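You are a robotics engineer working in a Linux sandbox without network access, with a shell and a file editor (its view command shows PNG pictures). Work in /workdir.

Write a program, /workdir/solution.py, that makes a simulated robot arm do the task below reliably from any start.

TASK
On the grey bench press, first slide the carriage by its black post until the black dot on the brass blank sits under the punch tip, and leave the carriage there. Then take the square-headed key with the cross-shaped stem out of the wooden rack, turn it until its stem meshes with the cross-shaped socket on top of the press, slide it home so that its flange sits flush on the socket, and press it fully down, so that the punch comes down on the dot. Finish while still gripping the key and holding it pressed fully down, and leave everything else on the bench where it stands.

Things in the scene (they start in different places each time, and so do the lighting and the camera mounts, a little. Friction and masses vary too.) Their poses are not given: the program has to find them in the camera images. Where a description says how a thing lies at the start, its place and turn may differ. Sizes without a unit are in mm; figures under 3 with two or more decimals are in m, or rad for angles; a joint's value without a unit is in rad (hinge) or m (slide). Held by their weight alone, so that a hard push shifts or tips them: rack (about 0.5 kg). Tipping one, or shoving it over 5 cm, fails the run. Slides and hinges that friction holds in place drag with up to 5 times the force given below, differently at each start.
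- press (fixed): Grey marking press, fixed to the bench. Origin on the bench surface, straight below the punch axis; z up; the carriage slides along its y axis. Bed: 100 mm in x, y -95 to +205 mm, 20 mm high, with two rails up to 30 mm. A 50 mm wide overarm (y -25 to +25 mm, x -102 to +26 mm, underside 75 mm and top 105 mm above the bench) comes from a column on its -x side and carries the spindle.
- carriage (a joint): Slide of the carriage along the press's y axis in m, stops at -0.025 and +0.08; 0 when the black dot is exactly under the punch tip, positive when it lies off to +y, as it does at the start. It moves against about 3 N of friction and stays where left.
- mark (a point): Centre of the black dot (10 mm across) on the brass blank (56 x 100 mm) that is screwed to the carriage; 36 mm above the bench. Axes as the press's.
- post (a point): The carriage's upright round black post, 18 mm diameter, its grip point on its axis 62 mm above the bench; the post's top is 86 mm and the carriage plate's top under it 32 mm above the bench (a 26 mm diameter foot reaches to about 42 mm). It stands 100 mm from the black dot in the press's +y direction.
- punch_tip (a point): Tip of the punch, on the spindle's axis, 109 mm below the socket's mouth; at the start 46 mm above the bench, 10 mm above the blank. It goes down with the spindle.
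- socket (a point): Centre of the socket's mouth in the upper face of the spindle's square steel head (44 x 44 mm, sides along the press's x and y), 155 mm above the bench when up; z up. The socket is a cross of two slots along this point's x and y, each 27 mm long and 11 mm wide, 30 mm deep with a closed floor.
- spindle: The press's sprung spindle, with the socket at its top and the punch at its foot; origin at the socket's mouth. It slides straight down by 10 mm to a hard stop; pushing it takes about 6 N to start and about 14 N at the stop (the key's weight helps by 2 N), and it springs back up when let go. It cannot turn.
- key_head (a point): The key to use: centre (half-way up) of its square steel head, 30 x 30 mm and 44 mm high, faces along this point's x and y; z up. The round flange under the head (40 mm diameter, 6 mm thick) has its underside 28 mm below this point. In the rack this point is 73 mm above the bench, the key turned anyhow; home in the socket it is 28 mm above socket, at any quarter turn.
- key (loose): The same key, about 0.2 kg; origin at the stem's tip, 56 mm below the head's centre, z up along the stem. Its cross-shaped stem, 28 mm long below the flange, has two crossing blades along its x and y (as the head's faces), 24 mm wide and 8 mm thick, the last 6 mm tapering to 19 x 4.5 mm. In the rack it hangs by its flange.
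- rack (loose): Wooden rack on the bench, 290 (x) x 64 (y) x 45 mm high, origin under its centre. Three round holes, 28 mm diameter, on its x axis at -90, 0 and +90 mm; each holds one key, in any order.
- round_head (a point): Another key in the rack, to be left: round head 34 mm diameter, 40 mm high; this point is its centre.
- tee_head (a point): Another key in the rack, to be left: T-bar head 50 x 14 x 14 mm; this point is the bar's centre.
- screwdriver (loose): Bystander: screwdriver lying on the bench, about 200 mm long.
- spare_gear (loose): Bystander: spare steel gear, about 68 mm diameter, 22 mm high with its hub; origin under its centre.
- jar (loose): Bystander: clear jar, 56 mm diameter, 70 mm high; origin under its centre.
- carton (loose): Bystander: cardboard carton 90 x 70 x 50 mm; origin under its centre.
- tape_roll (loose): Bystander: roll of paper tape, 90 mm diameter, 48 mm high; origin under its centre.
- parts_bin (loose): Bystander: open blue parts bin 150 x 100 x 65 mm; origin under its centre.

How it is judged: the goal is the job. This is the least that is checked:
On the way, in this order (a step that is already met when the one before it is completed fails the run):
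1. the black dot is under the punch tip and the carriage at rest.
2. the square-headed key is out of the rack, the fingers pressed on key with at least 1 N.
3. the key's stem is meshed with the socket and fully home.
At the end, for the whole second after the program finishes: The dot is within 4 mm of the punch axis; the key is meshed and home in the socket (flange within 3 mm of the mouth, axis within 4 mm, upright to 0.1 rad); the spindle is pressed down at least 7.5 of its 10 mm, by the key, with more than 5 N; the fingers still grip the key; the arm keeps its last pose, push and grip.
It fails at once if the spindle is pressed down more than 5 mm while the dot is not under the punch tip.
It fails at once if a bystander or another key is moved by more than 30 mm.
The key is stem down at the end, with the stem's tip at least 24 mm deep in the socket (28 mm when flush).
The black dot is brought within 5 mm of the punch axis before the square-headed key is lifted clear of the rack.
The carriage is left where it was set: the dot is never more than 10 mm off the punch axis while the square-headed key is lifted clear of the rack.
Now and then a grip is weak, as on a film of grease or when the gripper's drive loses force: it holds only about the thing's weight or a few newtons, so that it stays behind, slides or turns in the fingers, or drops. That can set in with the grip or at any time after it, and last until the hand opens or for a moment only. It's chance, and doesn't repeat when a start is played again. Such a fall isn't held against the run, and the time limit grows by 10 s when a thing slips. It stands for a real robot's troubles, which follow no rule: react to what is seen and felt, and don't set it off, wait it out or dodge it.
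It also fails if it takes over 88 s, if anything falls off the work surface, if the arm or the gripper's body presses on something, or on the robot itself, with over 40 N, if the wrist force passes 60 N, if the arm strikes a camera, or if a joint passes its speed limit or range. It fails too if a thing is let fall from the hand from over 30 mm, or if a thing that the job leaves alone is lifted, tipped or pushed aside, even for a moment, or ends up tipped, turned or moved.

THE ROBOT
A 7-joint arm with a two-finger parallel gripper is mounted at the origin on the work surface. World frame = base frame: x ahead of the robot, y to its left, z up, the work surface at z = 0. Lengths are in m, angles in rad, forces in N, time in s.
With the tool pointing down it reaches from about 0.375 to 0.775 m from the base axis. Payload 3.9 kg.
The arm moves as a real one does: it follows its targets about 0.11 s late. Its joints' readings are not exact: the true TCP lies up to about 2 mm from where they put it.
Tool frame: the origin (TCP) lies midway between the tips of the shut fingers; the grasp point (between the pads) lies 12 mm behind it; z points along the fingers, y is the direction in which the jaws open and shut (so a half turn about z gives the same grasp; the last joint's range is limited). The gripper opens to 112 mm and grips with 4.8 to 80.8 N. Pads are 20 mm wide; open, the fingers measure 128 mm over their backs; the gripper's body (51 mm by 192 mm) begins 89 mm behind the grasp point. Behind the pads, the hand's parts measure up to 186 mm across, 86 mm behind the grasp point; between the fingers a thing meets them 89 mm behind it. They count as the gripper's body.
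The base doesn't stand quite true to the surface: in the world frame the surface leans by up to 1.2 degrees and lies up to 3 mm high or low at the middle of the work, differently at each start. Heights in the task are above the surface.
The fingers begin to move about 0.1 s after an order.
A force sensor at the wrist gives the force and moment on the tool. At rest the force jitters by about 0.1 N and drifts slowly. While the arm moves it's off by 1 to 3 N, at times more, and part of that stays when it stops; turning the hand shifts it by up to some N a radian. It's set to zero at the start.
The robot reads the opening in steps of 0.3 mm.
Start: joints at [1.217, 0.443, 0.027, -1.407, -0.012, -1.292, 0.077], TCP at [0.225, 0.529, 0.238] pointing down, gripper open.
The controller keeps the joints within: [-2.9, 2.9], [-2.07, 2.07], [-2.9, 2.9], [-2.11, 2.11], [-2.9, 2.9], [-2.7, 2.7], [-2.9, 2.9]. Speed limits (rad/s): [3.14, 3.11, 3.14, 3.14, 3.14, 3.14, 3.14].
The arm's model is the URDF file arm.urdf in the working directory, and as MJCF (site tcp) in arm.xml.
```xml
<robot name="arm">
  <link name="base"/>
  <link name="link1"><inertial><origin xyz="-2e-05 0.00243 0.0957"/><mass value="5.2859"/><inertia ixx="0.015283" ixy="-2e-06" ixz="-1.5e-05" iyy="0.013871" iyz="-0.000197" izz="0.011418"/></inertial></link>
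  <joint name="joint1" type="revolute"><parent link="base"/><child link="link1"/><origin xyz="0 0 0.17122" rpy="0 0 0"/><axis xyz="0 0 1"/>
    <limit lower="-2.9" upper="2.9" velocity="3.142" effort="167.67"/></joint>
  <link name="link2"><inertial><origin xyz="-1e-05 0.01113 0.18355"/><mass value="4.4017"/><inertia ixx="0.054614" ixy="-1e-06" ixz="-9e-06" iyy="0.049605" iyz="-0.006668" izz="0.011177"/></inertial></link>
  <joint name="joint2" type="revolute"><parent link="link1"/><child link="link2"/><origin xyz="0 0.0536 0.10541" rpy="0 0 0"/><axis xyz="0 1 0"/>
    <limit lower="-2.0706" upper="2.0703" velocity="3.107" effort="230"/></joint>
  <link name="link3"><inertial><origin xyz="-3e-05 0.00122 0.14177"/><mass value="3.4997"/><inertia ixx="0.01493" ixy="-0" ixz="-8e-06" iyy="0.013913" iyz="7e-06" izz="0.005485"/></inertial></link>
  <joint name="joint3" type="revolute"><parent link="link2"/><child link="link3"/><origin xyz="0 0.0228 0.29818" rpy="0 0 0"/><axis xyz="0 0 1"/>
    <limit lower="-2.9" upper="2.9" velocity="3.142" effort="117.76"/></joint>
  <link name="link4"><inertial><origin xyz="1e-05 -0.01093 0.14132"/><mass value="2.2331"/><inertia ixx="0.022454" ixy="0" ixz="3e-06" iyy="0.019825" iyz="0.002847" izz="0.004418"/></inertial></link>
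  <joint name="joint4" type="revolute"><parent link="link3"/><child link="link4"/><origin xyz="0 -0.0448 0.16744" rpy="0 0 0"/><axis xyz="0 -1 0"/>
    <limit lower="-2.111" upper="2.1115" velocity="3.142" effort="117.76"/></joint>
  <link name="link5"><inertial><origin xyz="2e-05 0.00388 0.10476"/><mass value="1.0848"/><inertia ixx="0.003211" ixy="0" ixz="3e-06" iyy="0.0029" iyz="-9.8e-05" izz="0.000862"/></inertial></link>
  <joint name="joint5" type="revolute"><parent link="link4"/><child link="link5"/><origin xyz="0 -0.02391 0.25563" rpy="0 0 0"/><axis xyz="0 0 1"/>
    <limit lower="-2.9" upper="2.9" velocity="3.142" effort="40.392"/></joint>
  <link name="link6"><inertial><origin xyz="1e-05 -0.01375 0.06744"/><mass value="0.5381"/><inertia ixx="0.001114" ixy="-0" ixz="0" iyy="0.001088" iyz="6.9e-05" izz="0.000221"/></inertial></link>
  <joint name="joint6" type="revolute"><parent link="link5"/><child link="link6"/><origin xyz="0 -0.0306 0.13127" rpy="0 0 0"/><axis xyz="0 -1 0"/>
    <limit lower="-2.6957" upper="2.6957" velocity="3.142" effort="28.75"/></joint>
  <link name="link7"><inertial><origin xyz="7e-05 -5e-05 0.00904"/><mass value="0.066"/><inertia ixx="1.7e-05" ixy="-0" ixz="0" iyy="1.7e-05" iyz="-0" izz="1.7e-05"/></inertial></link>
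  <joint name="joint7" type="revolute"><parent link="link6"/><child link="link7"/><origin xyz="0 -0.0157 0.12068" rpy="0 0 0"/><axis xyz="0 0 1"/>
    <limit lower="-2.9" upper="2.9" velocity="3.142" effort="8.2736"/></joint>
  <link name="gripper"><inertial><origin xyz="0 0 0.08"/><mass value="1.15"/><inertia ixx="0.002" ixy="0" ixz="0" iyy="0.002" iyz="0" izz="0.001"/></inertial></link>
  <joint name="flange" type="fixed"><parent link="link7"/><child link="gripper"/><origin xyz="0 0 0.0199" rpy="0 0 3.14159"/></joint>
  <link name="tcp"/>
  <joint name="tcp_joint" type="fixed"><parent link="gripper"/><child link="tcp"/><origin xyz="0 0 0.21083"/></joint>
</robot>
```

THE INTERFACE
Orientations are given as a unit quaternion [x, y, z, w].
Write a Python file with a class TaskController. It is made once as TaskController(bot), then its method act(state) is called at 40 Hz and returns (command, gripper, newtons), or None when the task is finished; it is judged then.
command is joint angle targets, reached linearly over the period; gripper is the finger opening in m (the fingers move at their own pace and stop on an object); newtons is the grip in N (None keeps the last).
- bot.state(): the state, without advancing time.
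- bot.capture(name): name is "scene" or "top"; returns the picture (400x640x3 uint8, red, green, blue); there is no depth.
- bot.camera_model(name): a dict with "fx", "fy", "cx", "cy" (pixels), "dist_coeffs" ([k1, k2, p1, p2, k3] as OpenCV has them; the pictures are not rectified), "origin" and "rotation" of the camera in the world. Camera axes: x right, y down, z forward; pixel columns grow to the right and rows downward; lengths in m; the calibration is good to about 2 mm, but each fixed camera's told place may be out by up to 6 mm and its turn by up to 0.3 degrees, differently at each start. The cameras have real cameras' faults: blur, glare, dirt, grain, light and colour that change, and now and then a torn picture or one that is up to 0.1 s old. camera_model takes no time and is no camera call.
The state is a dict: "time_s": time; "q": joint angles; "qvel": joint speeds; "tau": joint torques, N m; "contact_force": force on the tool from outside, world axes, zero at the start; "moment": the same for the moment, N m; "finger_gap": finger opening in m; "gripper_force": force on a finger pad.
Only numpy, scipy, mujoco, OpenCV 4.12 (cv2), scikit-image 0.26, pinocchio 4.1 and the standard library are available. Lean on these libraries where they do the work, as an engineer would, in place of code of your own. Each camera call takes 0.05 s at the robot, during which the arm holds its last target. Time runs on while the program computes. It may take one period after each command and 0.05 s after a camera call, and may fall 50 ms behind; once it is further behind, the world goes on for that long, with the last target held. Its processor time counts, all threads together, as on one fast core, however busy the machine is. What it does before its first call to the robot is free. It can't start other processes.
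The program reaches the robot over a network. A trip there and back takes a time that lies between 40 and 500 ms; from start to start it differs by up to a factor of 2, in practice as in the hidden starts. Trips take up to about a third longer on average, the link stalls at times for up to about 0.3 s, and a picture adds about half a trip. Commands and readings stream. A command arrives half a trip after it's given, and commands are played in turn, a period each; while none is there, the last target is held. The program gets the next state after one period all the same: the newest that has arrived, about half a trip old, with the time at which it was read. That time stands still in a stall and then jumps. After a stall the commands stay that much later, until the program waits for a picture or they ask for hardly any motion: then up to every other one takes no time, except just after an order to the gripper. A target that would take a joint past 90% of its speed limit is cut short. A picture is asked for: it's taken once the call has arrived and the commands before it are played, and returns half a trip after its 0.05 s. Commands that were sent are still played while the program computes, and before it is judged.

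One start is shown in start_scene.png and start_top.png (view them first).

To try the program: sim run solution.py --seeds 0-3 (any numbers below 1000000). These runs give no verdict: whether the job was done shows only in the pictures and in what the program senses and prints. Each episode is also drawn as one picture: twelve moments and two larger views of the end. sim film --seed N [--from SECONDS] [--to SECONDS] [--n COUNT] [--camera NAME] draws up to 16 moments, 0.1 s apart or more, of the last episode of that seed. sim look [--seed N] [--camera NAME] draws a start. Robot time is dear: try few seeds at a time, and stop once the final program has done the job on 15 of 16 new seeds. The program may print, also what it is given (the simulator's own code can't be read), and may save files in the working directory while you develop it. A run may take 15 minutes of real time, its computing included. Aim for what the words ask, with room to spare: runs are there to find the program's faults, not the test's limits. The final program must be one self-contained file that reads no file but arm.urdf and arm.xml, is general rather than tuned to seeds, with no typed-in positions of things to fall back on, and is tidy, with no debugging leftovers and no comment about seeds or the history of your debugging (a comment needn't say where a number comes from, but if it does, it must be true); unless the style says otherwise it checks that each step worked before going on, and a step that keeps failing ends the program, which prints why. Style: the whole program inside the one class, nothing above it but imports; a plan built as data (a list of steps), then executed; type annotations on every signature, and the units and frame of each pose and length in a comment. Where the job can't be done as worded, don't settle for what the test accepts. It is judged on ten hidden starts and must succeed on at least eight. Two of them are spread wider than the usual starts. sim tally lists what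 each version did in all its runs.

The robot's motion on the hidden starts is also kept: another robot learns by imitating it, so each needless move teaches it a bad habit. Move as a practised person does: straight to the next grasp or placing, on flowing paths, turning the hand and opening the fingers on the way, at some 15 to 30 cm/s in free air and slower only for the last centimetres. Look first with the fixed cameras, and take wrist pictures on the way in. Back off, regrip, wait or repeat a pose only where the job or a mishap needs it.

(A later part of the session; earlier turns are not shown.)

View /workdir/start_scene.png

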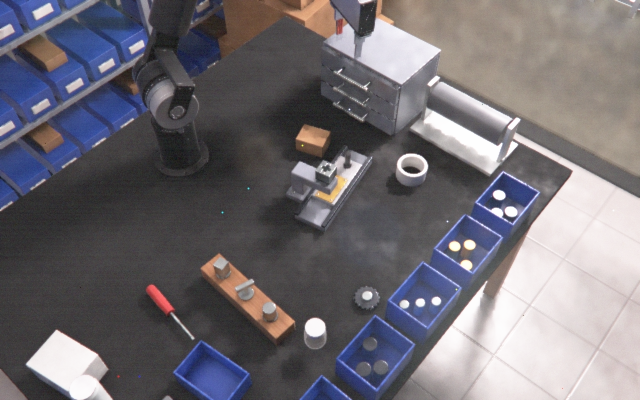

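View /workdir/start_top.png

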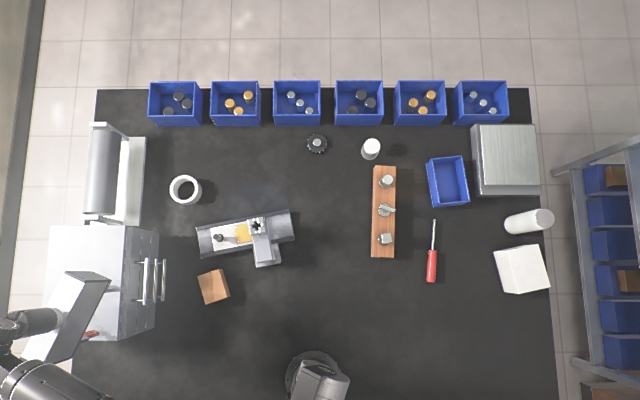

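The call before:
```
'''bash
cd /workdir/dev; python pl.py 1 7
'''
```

```text
  appr  0.00 cmd  -71.4  415.7  237.8 |err   -0.0    0.0    0.0 |F    0.0    0.0    0.0 |M     0    -9     2 |gap 112.1 0.0
  appr  1.27 cmd  -70.2  410.9  237.8 |err   -1.0    5.0    0.3 |F    0.0   -0.1    0.0 |M    -2    -4     2 |gap 112.1 0.0
  appr  1.44 cmd  -64.6  389.3  237.5 |err   -6.6   26.7    0.6 |F    0.0   -0.0    0.0 |M   -12    -6    -6 |gap 112.1 0.0
  appr  1.61 cmd  -53.7  347.5  235.6 |err  -17.4   68.2    2.2 |F   -0.2    1.7   -0.5 |M    79    10    -5 |gap 99.6 0.0
  appr  1.77 cmd  -39.4  292.3  229.5 |err  -28.9  109.9    6.9 |F   -0.7    1.5    0.2 |M    57    12     1 |gap 80.1 0.0
  appr  1.96 cmd  -24.7  235.9  216.7 |err  -33.2  128.6   19.2 |F    0.3    0.9   -0.2 |M    69    21     6 |gap 56.0 0.0
  appr  2.15 cmd  -12.7  189.6  196.3 |err  -29.7  117.8   35.1 |F    1.5    2.2   -0.2 |M    17    10     0 |gap 50.1 0.0
  appr  2.28 cmd   -4.8  159.3  170.7 |err  -26.3  105.8   53.8 |F    2.6    0.6    1.8 |M    24     1     4 |gap 50.1 0.0
  appr  2.49 cmd   -0.9  144.3  144.8 |err  -14.3   60.4   59.7 |F    2.3    0.8    0.2 |M   -59    -7    -6 |gap 50.1 0.0
  appr  2.66 cmd    0.4  139.2  124.4 |err   -6.1   31.0   60.8 |F    2.1    0.4    2.2 |M   -61   -11    -8 |gap 50.1 0.0
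  appr  2.85 cmd    0.7  138.3  113.0 |err   -0.5   10.3   44.0 |F    2.5    0.6    0.0 |M   -45   -12   -11 |gap 50.1 0.0
  appr  3.02 cmd    0.7  138.3  110.0 |err    1.1    3.2   25.2 |F    2.1    1.2   -0.8 |M   -15   -20   -25 |gap 50.1 0.0
  appr  3.17 cmd    0.7  138.3  107.8 |err    1.3    1.5   13.0 |F    2.2    1.3   -0.4 |M     0    -8   -19 |gap 50.1 0.0
  appr  3.38 cmd    0.7  138.3   91.6 |err    0.3    0.8   20.3 |F    1.9    1.8   -0.3 |M     0     0   -22 |gap 50.1 0.0
  appr  3.54 cmd    0.7  138.3   69.6 |err    0.4    0.7   39.5 |F    1.7    1.9   -0.2 |M     5    -8   -32 |gap 50.1 0.0
  appr  3.71 cmd    0.7  138.3   60.1 |err    0.6    0.5   36.7 |F    2.2    1.7    0.2 |M    10   -20   -23 |gap 50.1 0.0
   pre  3.90 cmd    0.7  138.3   60.0 |err   -0.3   -0.0   12.1 |F    1.4    2.1   -0.9 |M    10     6   -27 |gap 50.1 0.0
   pre  4.07 cmd    0.7  138.3   60.0 |err   -0.7   -0.3    0.3 |F    2.6    2.1   -0.5 |M     5   -13   -26 |gap 50.1 0.0
   pre  4.23 cmd    0.7  138.3   60.0 |err   -0.1   -0.1   -0.4 |F    2.1    1.5    0.0 |M     9   -17   -22 |gap 50.1 0.0
   pre  4.42 cmd    0.7  138.3   60.0 |err   -0.1   -0.1   -0.4 |F    2.3    1.7    0.1 |M     2    -7   -22 |gap 50.1 0.0
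 close  4.59 cmd    0.7  138.3   60.0 |err   -0.1   -0.1   -0.4 |F    2.1    1.8   -0.3 |M     8    -4   -22 |gap 50.1 0.0
 close  4.77 cmd    0.7  138.3   60.0 |err   -0.1   -0.1   -0.4 |F    2.3    2.1   -0.2 |M     4    -5   -24 |gap 50.1 0.0
 close  4.92 cmd    0.7  138.3   60.0 |err   -0.1   -0.1   -0.4 |F    2.3    1.8   -0.3 |M    15   -23   -15 |gap 50.1 0.0
 close  5.12 cmd    0.7  138.3   60.0 |err   -0.1   -0.1   -0.4 |F    2.3    1.8    0.1 |M     2    -2   -22 |gap 34.5 0.0
 close  5.30 cmd    0.7  138.3   60.0 |err    0.7   -0.1   -0.4 |F    3.1    2.1    0.5 |M   278  -210   -32 |gap 17.3 5.0
 close  5.47 cmd    0.7  138.3   60.0 |err    0.7   -0.0   -0.4 |F    3.2    1.7    0.4 |M   -25  -175   -35 |gap 17.3 5.0
 close  5.64 cmd    0.7  138.3   60.0 |err    0.7   -0.0   -0.4 |F    3.5    1.6    0.3 |M   -29  -178   -36 |gap 17.3 5.0
 close  5.81 cmd    0.7  138.3   60.0 |err    0.7   -0.1   -0.4 |F    3.2    1.6    0.5 |M   -28  -183   -32 |gap 17.3 5.0
 close  6.00 cmd    0.7  138.3   60.0 |err    0.7   -0.0   -0.4 |F    3.0    1.5    0.6 |M   -26  -184   -45 |gap 17.3 5.0
centre  6.12 cmd    0.6  138.3   60.0 |err    0.7   -0.0   -0.4 |F    3.5    1.5    0.5 |M   -31  -183   -36 |gap 17.3 5.0
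centre  6.33 cmd    0.4  138.3   60.0 |err    1.0   -0.1   -0.4 |F    3.3    1.9    0.5 |M   -27  -181   -28 |gap 17.3 5.0
centre  6.51 cmd    0.3  138.3   60.0 |err    1.0   -0.1   -0.4 |F    3.5    1.5    0.6 |M   -19  -170   -40 |gap 17.3 5.0
centre  6.67 cmd    0.3  138.3   60.0 |err    1.0   -0.1   -0.4 |F    3.3    1.4    0.4 |M   -30  -182   -23 |gap 17.3 5.0
centre  6.86 cmd    0.3  138.3   60.0 |err    1.0   -0.1   -0.4 |F    5.1    2.5    2.0 |M   130  -556   -31 |gap 17.3 5.0
centre  7.04 cmd    0.3  138.3   60.0 |err    1.0   -0.1   -0.3 |F    9.7    3.2   -6.8 |M   341 -1577    -1 |gap 17.3 5.0
centre  7.22 cmd    0.3  138.3   60.0 |err    0.9   -0.1   -0.3 |F   10.0    3.4   -6.6 |M   341 -1581    -1 |gap 17.3 5.0
  firm  7.40 cmd    0.3  138.3   60.0 |err    0.9   -0.1   -0.3 |F   10.0    3.1   -6.8 |M   338 -1577     4 |gap 17.3 5.0
  firm  7.58 cmd    0.3  138.3   60.0 |err    1.0   -0.1   -0.3 |F   13.2    2.9  -10.8 |M   309 -1905   -30 |gap 16.7 50.0
  firm  7.75 cmd    0.3  138.3   60.0 |err    1.0   -0.1   -0.3 |F   12.4    2.9   -9.8 |M   359 -1914   -16 |gap 16.7 50.1
  firm  7.92 cmd    0.3  138.3   60.0 |err    1.0   -0.1   -0.3 |F   12.4    3.2   -9.9 |M   372 -1923   -25 |gap 16.7 50.1
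  firm  8.09 cmd    0.3  138.3   60.0 |err    1.0   -0.1   -0.3 |F   12.4    3.1   -9.7 |M   375 -1921   -29 |gap 16.7 50.1
  firm  8.27 cmd    0.3  138.3   60.0 |err    1.0   -0.1   -0.3 |F   12.5    3.1  -10.1 |M   373 -1915   -22 |gap 16.7 50.1
 lean1  8.40 cmd    1.0  138.3   60.0 |err    0.4   -0.1   -0.3 |F   12.6    3.1   -9.8 |M   360 -1921   -18 |gap 16.7 50.1
 lean1  8.62 cmd    1.3  138.3   60.0 |err    0.0   -0.1   -0.3 |F   12.6    2.8   -9.8 |M   372 -1921   -28 |gap 16.7 50.1
 lean1  8.80 cmd    1.3  138.3   60.0 |err    0.0   -0.1   -0.3 |F   12.3    3.2  -10.1 |M   379 -1918   -21 |gap 16.7 50.1
 lean1  8.96 cmd    1.3  138.3   60.0 |err    0.0   -0.1   -0.3 |F   12.4    3.2   -9.9 |M   364 -1916   -21 |gap 16.7 50.1
 lean1  9.13 cmd    1.3  138.3   60.0 |err    0.0   -0.1   -0.3 |F   12.5    3.2  -10.0 |M   373 -1911   -30 |gap 16.7 50.1
 lean1  9.28 cmd    1.3  138.3   60.0 |err    0.0   -0.1   -0.3 |F   12.6    3.3   -9.9 |M   366 -1914   -25 |gap 16.7 50.1
lean-2  9.50 cmd    0.6  138.3   60.0 |err    0.7   -0.1   -0.3 |F   12.6    3.3   -9.9 |M   368 -1912   -30 |gap 16.7 50.1
lean-2  9.66 cmd   -0.7  138.3   60.0 |err    2.0   -0.1   -0.3 |F   12.1    3.1   -9.7 |M   371 -1913   -34 |gap 16.7 50.1
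lean-2  9.83 cmd   -0.7  138.3   60.0 |err    2.0   -0.1   -0.3 |F   12.6    3.2   -9.8 |M   362 -1915   -35 |gap 16.7 50.1
lean-2 10.03 cmd   -0.7  138.3   60.0 |err    2.0   -0.1   -0.3 |F   16.2    4.1  -13.1 |M   562 -2696     0 |gap 16.7 50.1
lean-2 10.18 cmd   -0.7  138.3   60.0 |err    2.0   -0.1   -0.3 |F   16.5    4.2  -12.9 |M   561 -2724    10 |gap 16.7 50.1
lean-2 10.38 cmd   -0.7  138.3   60.0 |err    2.0   -0.1   -0.3 |F   16.5    4.2  -13.0 |M   570 -2707    17 |gap 16.7 50.1
 lean1 10.54 cmd   -0.6  138.3   60.0 |err    1.9   -0.1   -0.3 |F   16.4    4.0  -12.9 |M   562 -2713    15 |gap 16.7 50.1
 lean1 10.72 cmd    0.3  138.3   60.0 |err    1.0   -0.1   -0.3 |F   16.4    4.0  -13.1 |M   569 -2709    19 |gap 16.7 50.1
 lean1 10.88 cmd    0.3  138.3   60.0 |err    1.0   -0.1   -0.3 |F   16.4    4.1  -13.0 |M   572 -2712    12 |gap 16.7 50.1
 lean1 11.04 cmd    0.3  138.3   60.0 |err    1.0   -0.1   -0.3 |F   16.3    3.9  -13.0 |M   567 -2715    14 |gap 16.7 50.1
 lean1 11.24 cmd    0.3  138.3   60.0 |err    1.0   -0.1   -0.3 |F   16.4    4.2  -13.2 |M   567 -2720     7 |gap 16.7 50.1
 lean1 11.43 cmd    0.3  138.3   60.0 |err    1.0   -0.1   -0.3 |F   16.7    4.1  -13.0 |M   564 -2712    12 |gap 16.7 50.1
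 slide 11.60 cmd    0.3  138.3   60.0 |err    1.0   -0.1   -0.3 |F   16.5    4.1  -12.8 |M   567 -2709    10 |gap 16.7 50.1
 slide 11.74 cmd    0.3  136.9   60.0 |err    1.0    1.3   -0.3 |F   16.6    4.0  -12.8 |M   561 -2714     8 |gap 16.7 50.1
 slide 11.91 cmd    0.3  131.3   59.9 |err    1.0    6.9   -0.2 |F   16.5    4.1  -12.9 |M   568 -2713    13 |gap 16.7 50.1
 slide 12.12 cmd    0.3  121.9   59.8 |err    1.0   16.2   -0.2 |F   13.8    9.8  -11.1 |M  1806 -2123    18 |gap 16.7 50.1
 slide 12.30 cmd    0.3  111.6   59.8 |err    1.0   23.9   -0.1 |F   11.4   14.5  -10.5 |M  2753 -1575   -58 |gap 16.7 50.1
 slide 12.45 cmd    0.3  103.6   59.7 |err    1.0   25.9   -0.0 |F   11.2   14.4  -10.1 |M  2807 -1559   -54 |gap 16.7 50.1
 slide 12.64 cmd    0.3   99.9   59.7 |err    1.0   18.4   -0.1 |F   10.9   14.2  -10.0 |M  2769 -1545   -59 |gap 16.7 50.1
  slid 12.82 cmd    0.3   99.5   59.7 |err    1.0    9.3   -0.1 |F   11.2   13.9  -10.0 |M  2716 -1545   -58 |gap 16.7 50.1
  slid 13.00 cmd    0.3   99.5   59.7 |err    1.0    3.4   -0.1 |F   10.8   13.2   -9.7 |M  2672 -1557   -36 |gap 16.7 50.1
  slid 13.18 cmd    0.3   99.5   59.7 |err    1.0    2.0   -0.1 |F   10.9   13.8   -9.9 |M  2672 -1547   -52 |gap 16.7 50.1
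  slid 13.32 cmd    0.3   99.5   59.7 |err    1.0    1.9   -0.1 |F   11.0   13.7   -9.8 |M  2656 -1559   -55 |gap 16.7 50.1
  slid 13.51 cmd    0.3   99.5   59.7 |err    1.0    1.9   -0.1 |F   10.8   13.9   -9.5 |M  2666 -1550   -55 |gap 16.7 50.1
  open 14.56 cmd    0.3   99.5   59.7 |err    1.0    1.9   -0.1 |F   10.9   13.8   -9.7 |M  2664 -1560   -49 |gap 16.7 50.1
  open 14.72 cmd    0.3   99.5   59.7 |err    1.0    1.9   -0.1 |F   10.8   13.8   -9.8 |M  2658 -1543   -56 |gap 16.7 50.1
  open 14.88 cmd    0.3   99.5   59.7 |err   -0.4    1.0   -0.3 |F    1.9    2.8    0.6 |M   129    41   -25 |gap 20.9 0.0
  open 15.07 cmd    0.3   99.5   59.7 |err   -1.3   -0.5   -0.4 |F    2.3    1.9    0.1 |M    19   -14   -22 |gap 43.6 0.0
  open 15.22 cmd    0.3   99.5   59.7 |err   -1.2   -0.7   -0.4 |F    2.2    1.7   -0.0 |M    11   -14   -18 |gap 56.9 0.0
  open 15.43 cmd    0.3   99.5   67.8 |err   -1.2   -0.8   -8.4 |F    2.2    1.6    0.2 |M     2   -21   -34 |gap 58.0 0.0
  open 15.60 cmd    0.3   99.5   98.2 |err   -1.2   -0.8  -38.9 |F    2.1    1.6   -0.1 |M    19   -15   -29 |gap 58.0 0.0
  open 15.77 cmd    0.3   99.5  142.7 |err   -1.4   -0.6  -81.6 |F    2.8    2.3   -1.3 |M     8   -47   -31 |gap 58.0 0.0
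  open 15.95 cmd    0.3   99.5  181.2 |err   -3.1   -1.1 -101.4 |F    2.5    1.2   -0.6 |M     7   -20   -34 |gap 58.0 0.0
  open 16.12 cmd    0.3   99.5  198.5 |err   -2.4   -0.7  -81.1 |F    0.9    1.1   -1.3 |M     4    -9   -30 |gap 58.0 0.0
 tokey 16.30 cmd    0.3   99.0  199.7 |err   -1.6    0.2  -36.2 |F    2.6    2.8    0.8 |M    -1   -17   -39 |gap 58.0 0.0
 tokey 16.48 cmd   -0.2   83.2  199.7 |err   -0.7   16.2   -6.8 |F    1.4    1.6    0.7 |M     5     6   -19 |gap 58.0 0.0
 tokey 16.65 cmd   -1.6   34.3  199.7 |err    1.3   64.8   -0.5 |F    2.2    1.9    0.2 |M    17    -8   -28 |gap 58.0 0.0
 tokey 16.82 cmd   -4.1  -46.5  199.7 |err    5.1  139.6    0.3 |F    2.1    3.5   -0.6 |M   103     4   -30 |gap 58.0 0.0
 tokey 17.01 cmd   -7.0 -144.9  199.7 |err    6.6  199.2    1.2 |F    2.4    2.8    0.6 |M   140     0   -29 |gap 58.0 0.0
 tokey 17.18 cmd   -9.9 -240.2  199.7 |err    7.8  224.1    1.7 |F    3.2    3.5   -0.8 |M    84    -2   -21 |gap 58.0 0.0
 tokey 17.34 cmd  -12.1 -313.0  199.7 |err    6.2  212.6    3.0 |F    0.9    1.0   -2.8 |M    38    48   -35 |gap 58.0 0.0
 tokey 17.52 cmd  -13.2 -351.7  199.7 |err    5.5  152.8    4.5 |F    3.8    2.2   -0.4 |M   -51     4   -26 |gap 58.0 0.0
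 tokey 17.70 cmd  -13.5 -360.6  199.7 |err    2.6   74.0    4.0 |F    3.9    2.6   -0.8 |M  -107     1   -29 |gap 58.0 0.0
 tokey 17.87 cmd  -13.5 -360.6  197.4 |err    0.5   26.3    5.5 |F    3.7    1.2    0.7 |M   -85    18   -32 |gap 58.0 0.0
 tokey 18.06 cmd  -13.5 -360.6  182.0 |err   -0.2    2.4   20.3 |F    3.0    1.9    0.1 |M   -84    13   -44 |gap 58.0 0.0
 tokey 18.22 cmd  -13.5 -360.6  151.3 |err   -0.2    0.7   49.3 |F    2.8    2.3    0.6 |M    -9   -18   -31 |gap 58.0 0.0
 tokey 18.39 cmd  -13.5 -360.6  113.7 |err    1.5   -1.0   79.4 |F    3.6    1.8    0.7 |M   -15   -27   -48 |gap 58.0 0.0
 tokey 18.58 cmd  -13.5 -360.6   81.4 |err    0.7   -0.6   82.3 |F    1.9    3.0    0.4 |M     8    -2   -33 |gap 58.0 0.0
 tokey 18.72 cmd  -13.5 -360.6   63.5 |err    0.7   -0.6   72.9 |F    2.0    1.4    0.5 |M    15   -14   -31 |gap 58.0 0.0
 tokey 18.88 cmd  -13.5 -360.6   60.1 |err    0.4   -0.4   42.8 |F    2.2    2.4    0.8 |M     4    -9   -38 |gap 58.0 0.0
  prek 19.11 cmd  -13.5 -360.6   60.1 |err   -0.1   -0.1    8.1 |F    2.1    2.3   -1.3 |M     2    -8   -48 |gap 58.0 0.0
  prek 19.27 cmd  -13.5 -360.6   60.1 |err   -0.2   -0.1    0.5 |F    2.8    2.2   -0.4 |M    -1    -9   -42 |gap 58.0 0.0
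  prek 19.46 cmd  -13.5 -360.6   60.1 |err    0.0   -0.3    0.2 |F    2.8    2.3   -0.0 |M     2   -20   -42 |gap 58.0 0.0
  prek 19.60 cmd  -13.5 -360.6   60.1 |err   -0.1   -0.3    0.1 |F    2.6    2.3    0.1 |M     2    -5   -37 |gap 58.0 0.0
closek 20.62 cmd  -13.5 -360.6   60.1 |err   -0.2   -0.2    0.0 |F    2.5    2.3   -0.3 |M    14    -6   -39 |gap 58.0 0.0
closek 20.80 cmd  -13.5 -360.6   60.1 |err   -0.2   -0.2    0.0 |F    2.5    2.3   -0.1 |M     3   -12   -40 |gap 58.0 0.0
closek 20.98 cmd  -13.5 -360.6   60.1 |err   -0.2   -0.2    0.0 |F    2.7    2.3   -0.1 |M     1   -14   -36 |gap 57.2 0.0
closek 21.17 cmd  -13.5 -360.6   60.1 |err   -0.2   -0.2    0.0 |F    2.5    2.5    0.1 |M     3     5   -53 |gap 36.2 0.0
closek 21.34 cmd  -13.5 -360.6   60.1 |err   -0.1   -0.3    0.0 |F    2.5    2.7    0.3 |M    40     0   -29 |gap 30.3 5.0
closek 21.51 cmd  -13.5 -360.6   60.1 |err   -0.1   -0.2    0.0 |F    2.6    2.5    0.4 |M    40    -6   -30 |gap 30.3 5.0
closek 21.69 cmd  -13.5 -360.6   60.1 |err   -0.1   -0.2    0.0 |F    2.6    2.9    0.6 |M    38    -8   -31 |gap 30.3 5.0
 firmk 21.87 cmd  -13.5 -360.6   60.1 |err   -0.1   -0.3    0.0 |F    2.4    2.5    0.6 |M    29    -9   -28 |gap 30.3 5.0
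 firmk 22.03 cmd  -13.5 -360.6   60.1 |err   -0.1   -0.3    0.0 |F    2.7    2.8    0.4 |M    35   -10   -31 |gap 30.3 5.0
 firmk 22.17 cmd  -13.5 -360.6   60.1 |err   -0.2   -0.3    0.0 |F    2.4    2.5    1.7 |M    22    89   -38 |gap 29.7 49.8
 firmk 22.38 cmd  -13.5 -360.6   60.1 |err   -0.2   -0.3    0.0 |F    2.1    2.3    1.7 |M    32    94   -27 |gap 29.7 49.8
 firmk 22.56 cmd  -13.5 -360.6   60.1 |err   -0.2   -0.3    0.0 |F    2.4    2.3    1.9 |M    35    80   -35 |gap 29.7 49.8
  lift 22.73 cmd  -13.5 -360.6   63.9 |err   -0.2   -0.3   -3.8 |F    2.2    2.5    1.5 |M    27    97   -30 |gap 29.7 49.8
  lift 22.89 cmd  -13.5 -360.6   83.7 |err   -0.2   -0.3  -23.6 |F    2.6    2.8    1.6 |M    27    81   -41 |gap 29.7 49.8
  lift 23.05 cmd  -13.5 -360.6  119.6 |err   -0.2   -0.3  -59.5 |F    2.4    2.8    1.5 |M    42    84   -30 |gap 29.7 49.8
  lift 23.23 cmd  -13.5 -360.6  161.4 |err   -2.9    1.4  -93.9 |F    4.4    0.6   -3.7 |M  -377  -450   -27 |gap 29.7 49.8
  lift 23.43 cmd  -13.5 -360.6  195.5 |err   -3.0    0.6  -90.9 |F    2.5    3.2   -2.4 |M    11    -9   -40 |gap 29.7 49.8
  lift 23.62 cmd  -13.5 -360.6  212.6 |err   -2.8   -0.5  -64.5 |F    2.4    1.7   -1.5 |M    20    -7   -39 |gap 29.7 49.8
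 carry 23.77 cmd  -13.5 -360.6  215.1 |err   -2.4   -1.0  -34.3 |F    3.2    2.2   -1.2 |M    36   -18   -47 |gap 29.7 49.8
 carry 23.96 cmd  -13.2 -353.7  215.0 |err   -2.1   -7.8   -8.3 |F    3.0    2.8   -1.5 |M    36     3   -45 |gap 29.7 49.8
 carry 24.14 cmd  -11.9 -323.4  214.7 |err   -2.6  -37.6   -1.0 |F    2.4    2.8   -1.9 |M    22   -10   -38 |gap 29.7 49.8
 carry 24.32 cmd   -9.4 -266.7  214.0 |err   -3.3  -91.7    1.7 |F    3.0   -0.1   -1.3 |M  -117   -50   -39 |gap 29.7 49.8
 carry 24.48 cmd   -6.2 -192.3  213.1 |err   -6.6 -144.0    2.1 |F    3.5    0.8   -2.2 |M  -107    -1   -31 |gap 29.7 49.8
 carry 24.64 cmd   -2.9 -115.6  212.2 |err   -7.9 -178.4    2.7 |F    2.1    1.5   -3.0 |M   -89     2   -42 |gap 29.7 49.8
 carry 24.83 cmd   -0.2  -52.5  211.4 |err   -7.0 -166.3    3.2 |F    2.8    2.7   -3.0 |M   -26    -4   -44 |gap 29.7 49.8
 carry 25.00 cmd    1.5  -14.3  211.0 |err   -5.2 -130.6    3.3 |F    3.3    0.9   -2.7 |M    59     2   -44 |gap 29.7 49.8
 carry 25.18 cmd    2.0   -2.0  210.8 |err   -2.7  -70.0    2.7 |F    3.2    2.8   -2.4 |M   142    -1   -33 |gap 29.7 49.8
 above 25.36 cmd    2.0   -1.6  210.8 |err   -0.9  -22.8    2.1 |F    2.5    3.3   -2.5 |M   164   -31   -30 |gap 29.7 49.8
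 above 25.52 cmd    2.0   -1.6  210.8 |err   -0.7   -3.0    2.1 |F    2.1    2.2   -2.5 |M   108    -7   -22 |gap 29.7 49.8
 above 25.70 cmd    2.0   -1.6  210.8 |err   -0.1    0.0    2.1 |F    2.3    1.3   -2.1 |M     2    -6   -36 |gap 29.7 49.8
 above 25.88 cmd    2.0   -1.6  210.8 |err    0.2    0.1    2.1 |F    2.4    1.9   -1.7 |M    18    17   -24 |gap 29.7 49.8
 above 26.03 cmd    2.0   -1.6  210.8 |err    0.2    0.1    1.1 |F    2.1    1.5   -1.7 |M    19    -3   -29 |gap 29.7 49.8
   ins 27.21 cmd    2.0   -1.6  209.4 |err    0.1    0.1    1.5 |F    2.1    1.5   -2.2 |M    13    -4   -37 |gap 29.7 49.8
   ins 27.38 cmd    2.0   -1.6  208.0 |err    0.1    0.1    2.9 |F    2.6    1.7   -1.6 |M    30   -41   -19 |gap 29.7 49.8
   ins 27.56 cmd    2.0   -1.6  206.6 |err   -0.1    0.1    3.3 |F    2.3    1.5   -2.0 |M    22    -9   -22 |gap 29.7 49.8
   ins 27.73 cmd    2.0   -1.6  205.2 |err   -0.1    0.1    3.2 |F    2.0    1.7   -2.1 |M    27    -2   -40 |gap 29.7 49.8
   ins 27.92 cmd    2.0   -1.6  203.8 |err   -0.1    0.1    3.2 |F    1.9    1.8   -2.0 |M    24    -5   -25 |gap 29.7 49.8
   ins 28.08 cmd    2.0   -1.6  202.4 |err   -0.0    0.1    3.3 |F    2.4    1.8   -1.8 |M    18    -8   -32 |gap 29.7 49.8
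   ins 28.25 cmd    2.0   -1.6  201.0 |err   -0.0    0.1    3.4 |F    2.1    1.5   -2.0 |M    18    -7   -25 |gap 29.7 49.8
   ins 28.38 cmd    2.0   -1.6  199.6 |err   -0.0    0.1    3.7 |F    2.1    1.2   -2.0 |M    17     2   -22 |gap 29.7 49.8
   ins 28.57 cmd    2.0   -1.6  198.2 |err   -0.0    0.1    3.6 |F    2.2    1.5   -1.8 |M    20    -8   -21 |gap 29.7 49.8
   ins 28.77 cmd    2.0   -1.6  196.8 |err   -0.0    0.1    3.5 |F    2.4    1.7   -1.6 |M    27     0   -21 |gap 29.7 49.8
   ins 28.97 cmd    2.0   -1.6  195.4 |err   -0.0    0.2    3.3 |F    2.2    1.5   -2.0 |M    20    -3   -22 |gap 29.7 49.8
   ins 29.13 cmd    2.0   -1.6  194.0 |err   -0.0    0.2    3.3 |F    2.2    1.9   -1.8 |M    91    -5   -28 |gap 29.7 49.8
   ins 29.27 cmd    2.0   -1.6  192.6 |err    0.1    0.2    3.7 |F    2.0    3.4   -1.1 |M   419     8   -23 |gap 29.7 49.8
   ins 29.49 cmd    2.0   -1.6  191.2 |err    0.3    0.4    3.5 |F    2.0    6.2    0.6 |M  1230     8   -26 |gap 29.7 49.8
   ins 29.65 cmd    2.0   -1.6  189.8 |err    0.4    0.5    3.8 |F    1.9    9.1    2.4 |M  1960    74   -33 |gap 29.7 49.8
   ins 29.83 cmd    2.0   -1.6  188.4 |err    0.5    0.5    4.0 |F    1.2    9.6    5.0 |M  2073   236   -34 |gap 29.7 49.8
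   ins 30.02 cmd    2.0   -1.6  187.0 |err    0.5    0.8    4.0 |F    3.0    7.8   -0.8 |M  1671  -116   -17 |gap 29.7 49.8
   ins 30.18 cmd    2.0   -1.6  185.6 |err    0.3    0.9    3.5 |F    1.9    9.6   -0.6 |M  2000   -32    25 |gap 29.7 49.8
   ins 30.37 cmd    2.0   -1.6  184.2 |err    0.3    1.0    3.4 |F    2.4    9.3   -0.2 |M  2018     0    28 |gap 29.7 49.8
   ins 30.54 cmd    2.0   -1.6  182.8 |err    0.3    1.0    3.4 |F    2.2    9.4   -0.3 |M  2044    -1    26 |gap 29.7 49.8
   ins 30.68 cmd    2.0   -1.6  181.4 |err    0.3    1.0    3.7 |F    2.3    9.6   -0.3 |M  2054    -5    32 |gap 29.7 49.8
   ins 30.89 cmd    2.0   -1.6  180.0 |err    0.3    1.1    3.4 |F    2.1    9.8    0.2 |M  2072    -6    42 |gap 29.7 49.8
   ins 31.05 cmd    2.0   -1.6  178.6 |err    0.3    1.1    3.5 |F    2.0   10.0   -0.4 |M  2093   -12    27 |gap 29.7 49.8
   ins 31.22 cmd    2.0   -1.6  177.2 |err    0.3    1.1    3.6 |F    2.1   10.0    0.1 |M  2103    -7    47 |gap 29.7 49.8
   ins 31.39 cmd    2.0   -1.6  175.8 |err    0.3    1.2    3.6 |F    2.0   10.2    0.1 |M  2129    -1    49 |gap 29.7 49.8
   ins 31.59 cmd    2.0   -1.6  174.4 |err    0.3    1.2    3.4 |F    2.2   10.3   -0.2 |M  2143    -3    43 |gap 29.7 49.8
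   ins 31.77 cmd    2.0   -1.6  173.0 |err    0.3    1.2    3.4 |F    2.2   10.0   -0.1 |M  2158   -13    41 |gap 29.7 49.8
   ins 31.93 cmd    2.0   -1.6  171.6 |err    0.3    1.2    3.5 |F    2.1   10.2   -0.4 |M  2159   -18    48 |gap 29.7 49.8
   ins 32.11 cmd    2.0   -1.6  170.2 |err    0.3    1.3    3.5 |F    2.1   10.4   -0.1 |M  2182    -8    41 |gap 29.7 49.8
   ins 32.28 cmd    2.0   -1.6  168.8 |err    0.4    1.3    3.5 |F    2.1   10.5   -0.1 |M  2191   -15    39 |gap 29.7 49.8
   ins 32.46 cmd    2.0   -1.6  167.4 |err    0.4    1.4    3.8 |F    0.9   11.4    4.7 |M  2230   272    46 |gap 29.7 49.8
   ins 32.62 cmd    2.0   -1.6  166.0 |err    0.4    1.4    4.0 |F    0.7   11.2    5.4 |M  2234   317    48 |gap 29.7 49.8
   ins 32.82 cmd    2.0   -1.6  164.6 |err    0.3    1.4    4.0 |F    0.8   11.4    6.7 |M  2228   392    32 |gap 29.7 49.8
   ins 32.98 cmd    2.0   -1.6  163.2 |err    0.3    1.4    4.2 |F    0.3   11.3    8.0 |M  2236   464    35 |gap 29.7 49.8
   ins 33.17 cmd    2.0   -1.6  161.8 |err    0.3    1.5    4.2 |F   -0.1   11.5    8.8 |M  2223   527    40 |gap 29.7 49.8
   ins 33.34 cmd    2.0   -1.6  160.4 |err    0.3    1.5    4.3 |F   -0.3   11.4    9.9 |M  2213   591    43 |gap 29.7 49.8
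   ins 33.52 cmd    2.0   -1.6  159.0 |err    0.3    1.5    4.4 |F   -0.6   11.6   10.7 |M  2213   640    40 |gap 29.7 49.8
   ins 33.68 cmd    2.0   -1.6  157.6 |err    0.3    1.5    4.5 |F   -0.6   11.6   12.0 |M  2207   725    36 |gap 29.7 49.8
   end 33.86 cmd    2.0   -1.6  156.8 |err    0.3    1.6    4.5 |F   -2.5   12.8   21.5 |M  2365  1222    44 |gap 29.7 49.9
   end 34.04 cmd    2.0   -1.6  156.8 |err    0.4    1.7    4.4 |F   -5.6   13.2   35.7 |M  2400  2017    30 |gap 29.7 49.9
   end 34.22 cmd    2.0   -1.6  156.8 |err    0.5    1.7    4.3 |F   -7.9   13.8   44.8 |M  2517  2569    36 |gap 29.7 50.0
   end 34.39 cmd    2.0   -1.6  156.8 |err    0.5    1.7    4.3 |F   -8.0   13.8   45.5 |M  2518  2617    42 |gap 29.7 50.0
   end 34.52 cmd    2.0   -1.6  156.8 |err    0.5    1.7    4.3 |F   -8.1   13.8   45.4 |M  2530  2616    36 |gap 29.7 50.0
   end 34.68 cmd    2.0   -1.6  156.8 |err    0.5    1.7    4.3 |F   -7.9   13.9   45.4 |M  2511  2619    44 |gap 29.7 50.0
```

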